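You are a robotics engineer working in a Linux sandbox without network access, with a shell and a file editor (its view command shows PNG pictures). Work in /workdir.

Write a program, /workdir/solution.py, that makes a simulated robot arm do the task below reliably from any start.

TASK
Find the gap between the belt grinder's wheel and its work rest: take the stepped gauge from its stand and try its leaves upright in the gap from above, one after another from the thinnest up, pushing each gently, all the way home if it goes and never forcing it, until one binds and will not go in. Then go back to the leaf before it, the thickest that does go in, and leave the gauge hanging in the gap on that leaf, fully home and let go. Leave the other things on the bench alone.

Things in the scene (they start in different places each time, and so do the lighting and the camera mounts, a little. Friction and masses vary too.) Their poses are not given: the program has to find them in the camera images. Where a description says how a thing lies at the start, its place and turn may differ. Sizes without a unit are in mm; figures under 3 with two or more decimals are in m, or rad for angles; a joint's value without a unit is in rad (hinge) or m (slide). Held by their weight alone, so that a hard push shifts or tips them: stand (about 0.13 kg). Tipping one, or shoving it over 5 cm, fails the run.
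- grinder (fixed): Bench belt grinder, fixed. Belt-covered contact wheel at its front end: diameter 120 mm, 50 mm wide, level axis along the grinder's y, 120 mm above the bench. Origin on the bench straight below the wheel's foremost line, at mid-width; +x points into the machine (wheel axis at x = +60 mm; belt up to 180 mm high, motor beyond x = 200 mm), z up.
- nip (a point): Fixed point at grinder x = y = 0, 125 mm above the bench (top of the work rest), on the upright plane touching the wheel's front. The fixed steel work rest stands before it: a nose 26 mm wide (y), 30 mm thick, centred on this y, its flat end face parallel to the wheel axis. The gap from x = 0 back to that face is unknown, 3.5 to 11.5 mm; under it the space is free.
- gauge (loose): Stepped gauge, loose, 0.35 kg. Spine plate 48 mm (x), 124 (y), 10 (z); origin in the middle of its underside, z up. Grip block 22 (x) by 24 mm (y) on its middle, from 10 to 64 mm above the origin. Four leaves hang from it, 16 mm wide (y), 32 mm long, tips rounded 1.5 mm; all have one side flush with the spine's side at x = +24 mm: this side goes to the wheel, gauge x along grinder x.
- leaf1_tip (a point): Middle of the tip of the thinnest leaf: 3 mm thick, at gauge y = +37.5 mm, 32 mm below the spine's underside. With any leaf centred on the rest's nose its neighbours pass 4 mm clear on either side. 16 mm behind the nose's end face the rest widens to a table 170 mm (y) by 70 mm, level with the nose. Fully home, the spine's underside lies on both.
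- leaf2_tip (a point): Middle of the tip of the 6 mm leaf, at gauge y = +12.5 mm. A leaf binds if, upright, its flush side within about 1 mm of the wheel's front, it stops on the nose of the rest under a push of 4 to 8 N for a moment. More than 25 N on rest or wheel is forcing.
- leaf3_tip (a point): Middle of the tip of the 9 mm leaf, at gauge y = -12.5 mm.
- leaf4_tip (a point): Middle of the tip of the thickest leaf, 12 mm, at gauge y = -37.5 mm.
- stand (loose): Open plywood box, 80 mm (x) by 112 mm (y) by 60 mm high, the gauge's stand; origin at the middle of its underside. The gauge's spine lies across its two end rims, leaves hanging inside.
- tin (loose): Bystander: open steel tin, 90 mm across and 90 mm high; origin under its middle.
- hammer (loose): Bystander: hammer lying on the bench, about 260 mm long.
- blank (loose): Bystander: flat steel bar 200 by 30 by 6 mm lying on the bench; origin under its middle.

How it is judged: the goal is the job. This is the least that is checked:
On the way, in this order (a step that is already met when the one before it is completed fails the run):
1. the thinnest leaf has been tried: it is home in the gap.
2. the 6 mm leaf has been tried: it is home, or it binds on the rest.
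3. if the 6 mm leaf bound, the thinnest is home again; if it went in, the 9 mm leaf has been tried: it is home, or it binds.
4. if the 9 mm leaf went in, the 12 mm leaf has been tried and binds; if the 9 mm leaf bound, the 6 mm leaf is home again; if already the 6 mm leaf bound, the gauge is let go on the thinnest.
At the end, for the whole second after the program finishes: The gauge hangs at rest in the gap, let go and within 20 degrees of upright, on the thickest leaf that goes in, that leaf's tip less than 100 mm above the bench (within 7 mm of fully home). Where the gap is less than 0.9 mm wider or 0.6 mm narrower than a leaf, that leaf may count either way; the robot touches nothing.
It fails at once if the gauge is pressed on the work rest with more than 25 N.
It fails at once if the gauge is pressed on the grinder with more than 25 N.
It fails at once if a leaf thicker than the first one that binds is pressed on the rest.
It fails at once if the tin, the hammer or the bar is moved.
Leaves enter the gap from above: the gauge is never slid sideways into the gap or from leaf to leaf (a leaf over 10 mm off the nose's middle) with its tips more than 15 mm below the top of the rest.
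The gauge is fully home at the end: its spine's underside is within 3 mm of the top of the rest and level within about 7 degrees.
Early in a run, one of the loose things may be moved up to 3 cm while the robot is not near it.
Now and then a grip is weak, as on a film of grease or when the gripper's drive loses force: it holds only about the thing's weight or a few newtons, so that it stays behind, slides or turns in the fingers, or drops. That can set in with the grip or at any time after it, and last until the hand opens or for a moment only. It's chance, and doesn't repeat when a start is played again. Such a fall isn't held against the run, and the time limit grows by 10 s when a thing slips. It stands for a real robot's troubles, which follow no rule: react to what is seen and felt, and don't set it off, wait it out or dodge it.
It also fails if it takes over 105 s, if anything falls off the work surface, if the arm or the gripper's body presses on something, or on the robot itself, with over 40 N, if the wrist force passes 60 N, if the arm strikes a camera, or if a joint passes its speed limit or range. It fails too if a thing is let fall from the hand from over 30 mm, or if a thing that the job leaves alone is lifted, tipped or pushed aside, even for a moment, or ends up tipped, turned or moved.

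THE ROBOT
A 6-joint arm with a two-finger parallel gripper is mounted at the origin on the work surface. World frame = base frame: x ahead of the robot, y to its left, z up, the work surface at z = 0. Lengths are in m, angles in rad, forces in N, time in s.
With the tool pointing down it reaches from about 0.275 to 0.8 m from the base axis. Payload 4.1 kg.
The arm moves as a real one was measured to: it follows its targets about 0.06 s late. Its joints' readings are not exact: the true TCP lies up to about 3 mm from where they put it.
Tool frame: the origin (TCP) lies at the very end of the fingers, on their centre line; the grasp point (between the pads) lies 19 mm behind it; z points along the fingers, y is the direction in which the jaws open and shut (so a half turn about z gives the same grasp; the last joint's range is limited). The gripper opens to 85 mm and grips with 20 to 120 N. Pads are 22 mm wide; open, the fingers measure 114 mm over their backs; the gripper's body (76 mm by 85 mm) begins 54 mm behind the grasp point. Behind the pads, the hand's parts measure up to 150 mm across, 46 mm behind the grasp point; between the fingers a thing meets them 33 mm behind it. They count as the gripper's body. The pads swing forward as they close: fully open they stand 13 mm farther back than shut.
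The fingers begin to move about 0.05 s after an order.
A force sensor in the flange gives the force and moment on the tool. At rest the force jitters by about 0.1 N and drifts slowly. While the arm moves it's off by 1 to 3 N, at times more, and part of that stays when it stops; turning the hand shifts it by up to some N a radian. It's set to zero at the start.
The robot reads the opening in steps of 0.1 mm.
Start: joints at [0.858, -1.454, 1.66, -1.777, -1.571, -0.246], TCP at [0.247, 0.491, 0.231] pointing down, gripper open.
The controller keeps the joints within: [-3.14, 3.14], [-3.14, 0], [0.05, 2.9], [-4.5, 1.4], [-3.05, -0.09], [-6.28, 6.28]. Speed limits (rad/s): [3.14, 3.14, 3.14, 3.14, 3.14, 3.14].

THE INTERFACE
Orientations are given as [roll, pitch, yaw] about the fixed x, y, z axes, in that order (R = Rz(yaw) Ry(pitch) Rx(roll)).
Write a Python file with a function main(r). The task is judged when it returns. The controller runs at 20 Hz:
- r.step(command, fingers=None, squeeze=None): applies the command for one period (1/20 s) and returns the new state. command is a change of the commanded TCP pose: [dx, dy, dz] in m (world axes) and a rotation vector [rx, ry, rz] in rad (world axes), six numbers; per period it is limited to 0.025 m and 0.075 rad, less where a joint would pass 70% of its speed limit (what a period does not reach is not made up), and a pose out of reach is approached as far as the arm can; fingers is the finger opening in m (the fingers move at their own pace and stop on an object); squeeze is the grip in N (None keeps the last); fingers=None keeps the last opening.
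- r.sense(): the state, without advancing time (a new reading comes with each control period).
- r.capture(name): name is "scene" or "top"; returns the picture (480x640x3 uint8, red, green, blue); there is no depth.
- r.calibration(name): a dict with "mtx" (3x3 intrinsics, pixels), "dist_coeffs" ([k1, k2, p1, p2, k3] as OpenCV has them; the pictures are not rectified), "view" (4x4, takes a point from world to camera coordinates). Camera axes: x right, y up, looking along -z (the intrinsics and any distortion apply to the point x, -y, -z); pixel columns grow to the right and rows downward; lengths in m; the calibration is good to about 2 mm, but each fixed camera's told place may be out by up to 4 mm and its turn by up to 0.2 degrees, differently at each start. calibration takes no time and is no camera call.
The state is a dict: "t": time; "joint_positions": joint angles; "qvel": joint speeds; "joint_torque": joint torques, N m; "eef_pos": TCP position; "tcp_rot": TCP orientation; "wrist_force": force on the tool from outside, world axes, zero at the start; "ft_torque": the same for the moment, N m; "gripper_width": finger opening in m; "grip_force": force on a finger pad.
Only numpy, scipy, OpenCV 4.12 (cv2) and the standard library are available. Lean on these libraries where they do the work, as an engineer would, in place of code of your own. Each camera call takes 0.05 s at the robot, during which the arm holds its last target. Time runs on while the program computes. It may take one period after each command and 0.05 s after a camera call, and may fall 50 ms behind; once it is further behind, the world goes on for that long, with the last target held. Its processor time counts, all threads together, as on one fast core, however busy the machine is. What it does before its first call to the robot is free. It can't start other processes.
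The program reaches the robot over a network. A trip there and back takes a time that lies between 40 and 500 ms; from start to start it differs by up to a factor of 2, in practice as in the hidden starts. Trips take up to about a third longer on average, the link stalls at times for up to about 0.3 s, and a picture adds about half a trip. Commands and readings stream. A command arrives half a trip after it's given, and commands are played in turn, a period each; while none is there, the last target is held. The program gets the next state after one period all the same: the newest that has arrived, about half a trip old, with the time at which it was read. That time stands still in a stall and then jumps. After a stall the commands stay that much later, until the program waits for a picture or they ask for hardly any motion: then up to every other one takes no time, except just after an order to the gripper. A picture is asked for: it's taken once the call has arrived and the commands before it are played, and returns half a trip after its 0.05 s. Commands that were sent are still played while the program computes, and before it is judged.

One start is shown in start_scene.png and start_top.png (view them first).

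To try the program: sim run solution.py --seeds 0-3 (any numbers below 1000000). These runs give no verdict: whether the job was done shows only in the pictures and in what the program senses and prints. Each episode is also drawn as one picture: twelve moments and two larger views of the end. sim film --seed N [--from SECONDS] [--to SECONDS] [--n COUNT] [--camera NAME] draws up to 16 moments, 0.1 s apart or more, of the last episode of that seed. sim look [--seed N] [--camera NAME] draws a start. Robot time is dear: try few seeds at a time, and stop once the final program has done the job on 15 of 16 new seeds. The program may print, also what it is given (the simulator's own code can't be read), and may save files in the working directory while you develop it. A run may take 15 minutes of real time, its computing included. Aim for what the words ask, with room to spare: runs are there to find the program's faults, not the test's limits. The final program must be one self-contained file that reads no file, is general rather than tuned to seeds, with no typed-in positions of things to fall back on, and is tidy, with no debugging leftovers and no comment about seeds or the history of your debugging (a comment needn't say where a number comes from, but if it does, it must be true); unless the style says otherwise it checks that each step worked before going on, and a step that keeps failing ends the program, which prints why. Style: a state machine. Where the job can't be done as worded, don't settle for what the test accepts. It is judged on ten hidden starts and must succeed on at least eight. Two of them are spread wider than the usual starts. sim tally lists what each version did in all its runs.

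View /workdir/start_scene.png

View /workdir/start_top.png

```bash
cd /workdir; ls -la; sim --help; sim run --help; sim look --help; sim film --help; nproc; python3 -V
```

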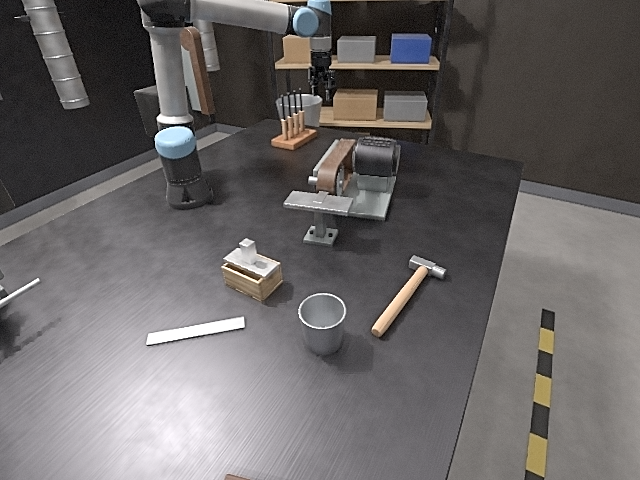

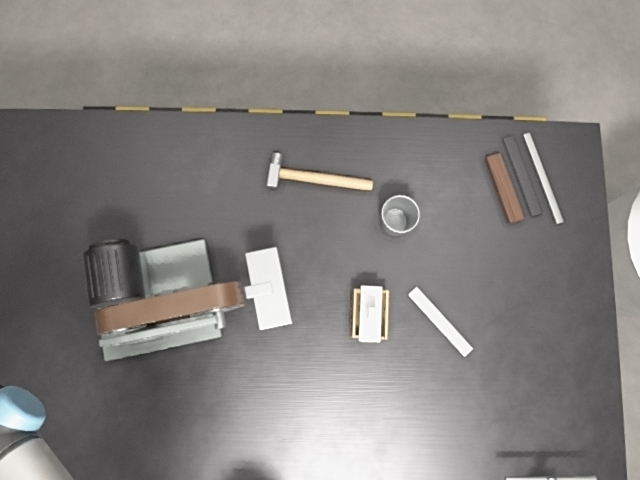

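```text
total 796
drwxr-xr-x  3 agent agent   4096 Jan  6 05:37 .
drwxr-xr-x 23 root  root    4096 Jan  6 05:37 ..
drwxr-xr-x  2 agent agent   4096 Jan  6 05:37 pics
-rw-r--r--  1 agent agent 449931 Jan  1  1970 start_scene.png
-rw-r--r--  1 agent agent 348373 Jan  1  1970 start_top.png
usage: sim [-h] {run,look,film,tally} ...

positional arguments:
  {run,look,film,tally}

options:
  -h, --help            show this help message and exit
usage: sim run [-h] [--seeds SEEDS] [--film] program

positional arguments:
  program

options:
  -h, --help     show this help message and exit
  --seeds SEEDS
  --film
usage: sim look [-h] [--seed SEED] [--camera CAMERA]

options:
  -h, --help       show this help message and exit
  --seed SEED
  --camera CAMERA
usage: sim film [-h] [--seed SEED] [--from START] [--to STOP] [--n N]
                [--camera CAMERA]

options:
  -h, --help       show this help message and exit
  --seed SEED
  --from START
  --to STOP
  --n N
  --camera CAMERA
4
Python 3.13.15
```

```bash
cd /workdir; mkdir -p dev data; cat > dev/grab.py <<'E'
import numpy as np, cv2, pickle, time
def main(r):
    s=r.sense()
    d={'s':s}
    for n in ('top','scene'):
        d[n]=r.capture(n); d[n+'_cal']=r.calibration(n); print(n,r.sense()['t'])
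    d['top2']=r.capture('top')
    print(s); print(d['top_cal'],d['scene_cal'])
    k='%08d'%(int(d['top'].astype(np.int64).sum())%10**8)
    print('KEY',k)
    pickle.dump(d,open('data/%s.pkl'%k,'wb'))
E
sim run dev/grab.py --seeds 0-1; ls data pics; sim look --seed 5; ls pics
```

```text
seed 0: ran (2.45 s)
  peaks (forces smoothed over 0.04 s; joint_speed as a share of its limit): {'wrist_N': 0.02, 'joint_speed': 0.0}
  printed:
    top 0.2667
    scene 0.6583
    {'t': 0.0, 'joint_positions': array([ 0.85788 , -1.453512,  1.660032, -1.777296, -1.5708  , -0.246132]), 'qvel': array([ 0.0004824 , -0.00046151, -0.00117252, -0.00019134, -0.00080002,
            0.00040117]), 'joint_torque': array([ 2.47481874e-03, -2.79253225e+01, -2.26914070e+01, -2.52299062e+00,
            2.54453293e-03,  1.38053543e-03]), 'eef_pos': array([0.24749932, 0.49113275, 0.23129665]), 'tcp_rot': array([-3.14159126e+00,  2.06091810e-05,  1.10401200e+00]), 'wrist_force': array([0., 0., 0.]), 'ft_torque': array([-8.13700870e-05, -1.14490312e-03,  6.92563804e-04]), 'grip_force': 0.0, 'gripper_width': 0.085408}
    {'mtx': array([[502.93619049,   0.        , 320.75505206],
           [  0.        , 502.93619049, 237.23217359],
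           [  0.        ,   0.        ,   1.        ]]), 'dist_coeffs': array([-0.04692886,  0.        ,  0.        ,  0.        ,  0.        ]), 'view': array([[-0.00588097, -0.99998088,  0.00191213, -0.12495187],
           [ 0.98469491, -0.00545797,  0.17420145, -0.63386036],
           [-0.17418769,  0.00290734,  0.98470818, -1.12857525],
           [ 0.        ,  0.        ,  0.        ,  1.        ]])} {'mtx': array([[352.17091086,   0.        , 326.70736586],
           [  0.        , 352.17091086, 236.67091486],
           [  0.        ,   0.        ,   1.        ]]), 'dist_coeffs': array([-0.05228825,  0.        ,  0.        ,  0.        ,  0.        ]), 'view': array([[ 8.96743278e-01,  4.42550564e-01,  7.01700551e-04,
            -5.01097145e-01],
           [-2.73293880e-01,  5.52528773e-01,  7.87415018e-01,
             1.60681279e-01],
           [ 3.48083250e-01, -7.06300895e-01,  6.16422823e-01,
            -1.17932849e+00],
           [ 0.00000000e+00,  0.00000000e+00,  0.00000000e+00,
             1.00000000e+00]])}
    KEY 07030455
seed 1: ran (2.03 s)
  peaks (forces smoothed over 0.04 s; joint_speed as a share of its limit): {'wrist_N': 0.02, 'joint_speed': 0.0}
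  printed:
    top 0.1833
    scene 0.425
    {'t': 0.0, 'joint_positions': array([ 0.857904, -1.453488,  1.660008, -1.777308, -1.5708  , -0.246096]), 'qvel': array([-0.00036725,  0.00013744, -0.0009913 ,  0.00026888,  0.00156429,
            0.00147324]), 'joint_torque': array([ 3.23405619e-03, -2.79299136e+01, -2.26896742e+01, -2.52247067e+00,
            6.41343798e-03,  3.24045953e-03]), 'eef_pos': array([0.2474963 , 0.49114884, 0.23129666]), 'tcp_rot': array([3.14159112e+00, 8.97078027e-06, 1.10400000e+00]), 'wrist_force': array([0., 0., 0.]), 'ft_torque': array([0.01327008, 0.00884621, 0.00500031]), 'grip_force': 0.0, 'gripper_width': 0.085408}
    {'mtx': array([[502.93619049,   0.        , 320.75505206],
           [  0.        , 502.93619049, 237.23217359],
           [  0.        ,   0.        ,   1.        ]]), 'dist_coeffs': array([-0.04692886,  0.        ,  0.        ,  0.        ,  0.        ]), 'view': array([[-1.99273378e-02, -9.99796573e-01, -3.11659463e-03,
            -1.03201663e-01],
           [ 9.83032124e-01, -2.01615387e-02,  1.82322119e-01,
            -6.34067475e-01],
           [-1.82347865e-01,  5.69481804e-04,  9.83233915e-01,
            -1.14859758e+00],
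           [ 0.00000000e+00,  0.00000000e+00,  0.00000000e+00,
             1.00000000e+00]])} {'mtx': array([[352.17091086,   0.        , 326.70736586],
           [  0.        , 352.17091086, 236.67091486],
           [  0.        ,   0.        ,   1.        ]]), 'dist_coeffs': array([-0.05228825,  0.        ,  0.        ,  0.        ,  0.        ]), 'view': array([[ 0.90146623,  0.43279313,  0.00698098, -0.50793131],
           [-0.25275546,  0.51323552,  0.82018533,  0.13660723],
           [ 0.35138769, -0.74113386,  0.57205532, -1.17616597],
           [ 0.        ,  0.        ,  0.        ,  1.        ]])}
    KEY 06909790
2 run
data:
06909790.pkl
07030455.pkl

pics:
picture: /workdir/pics/look_1.png
look_1.png
```

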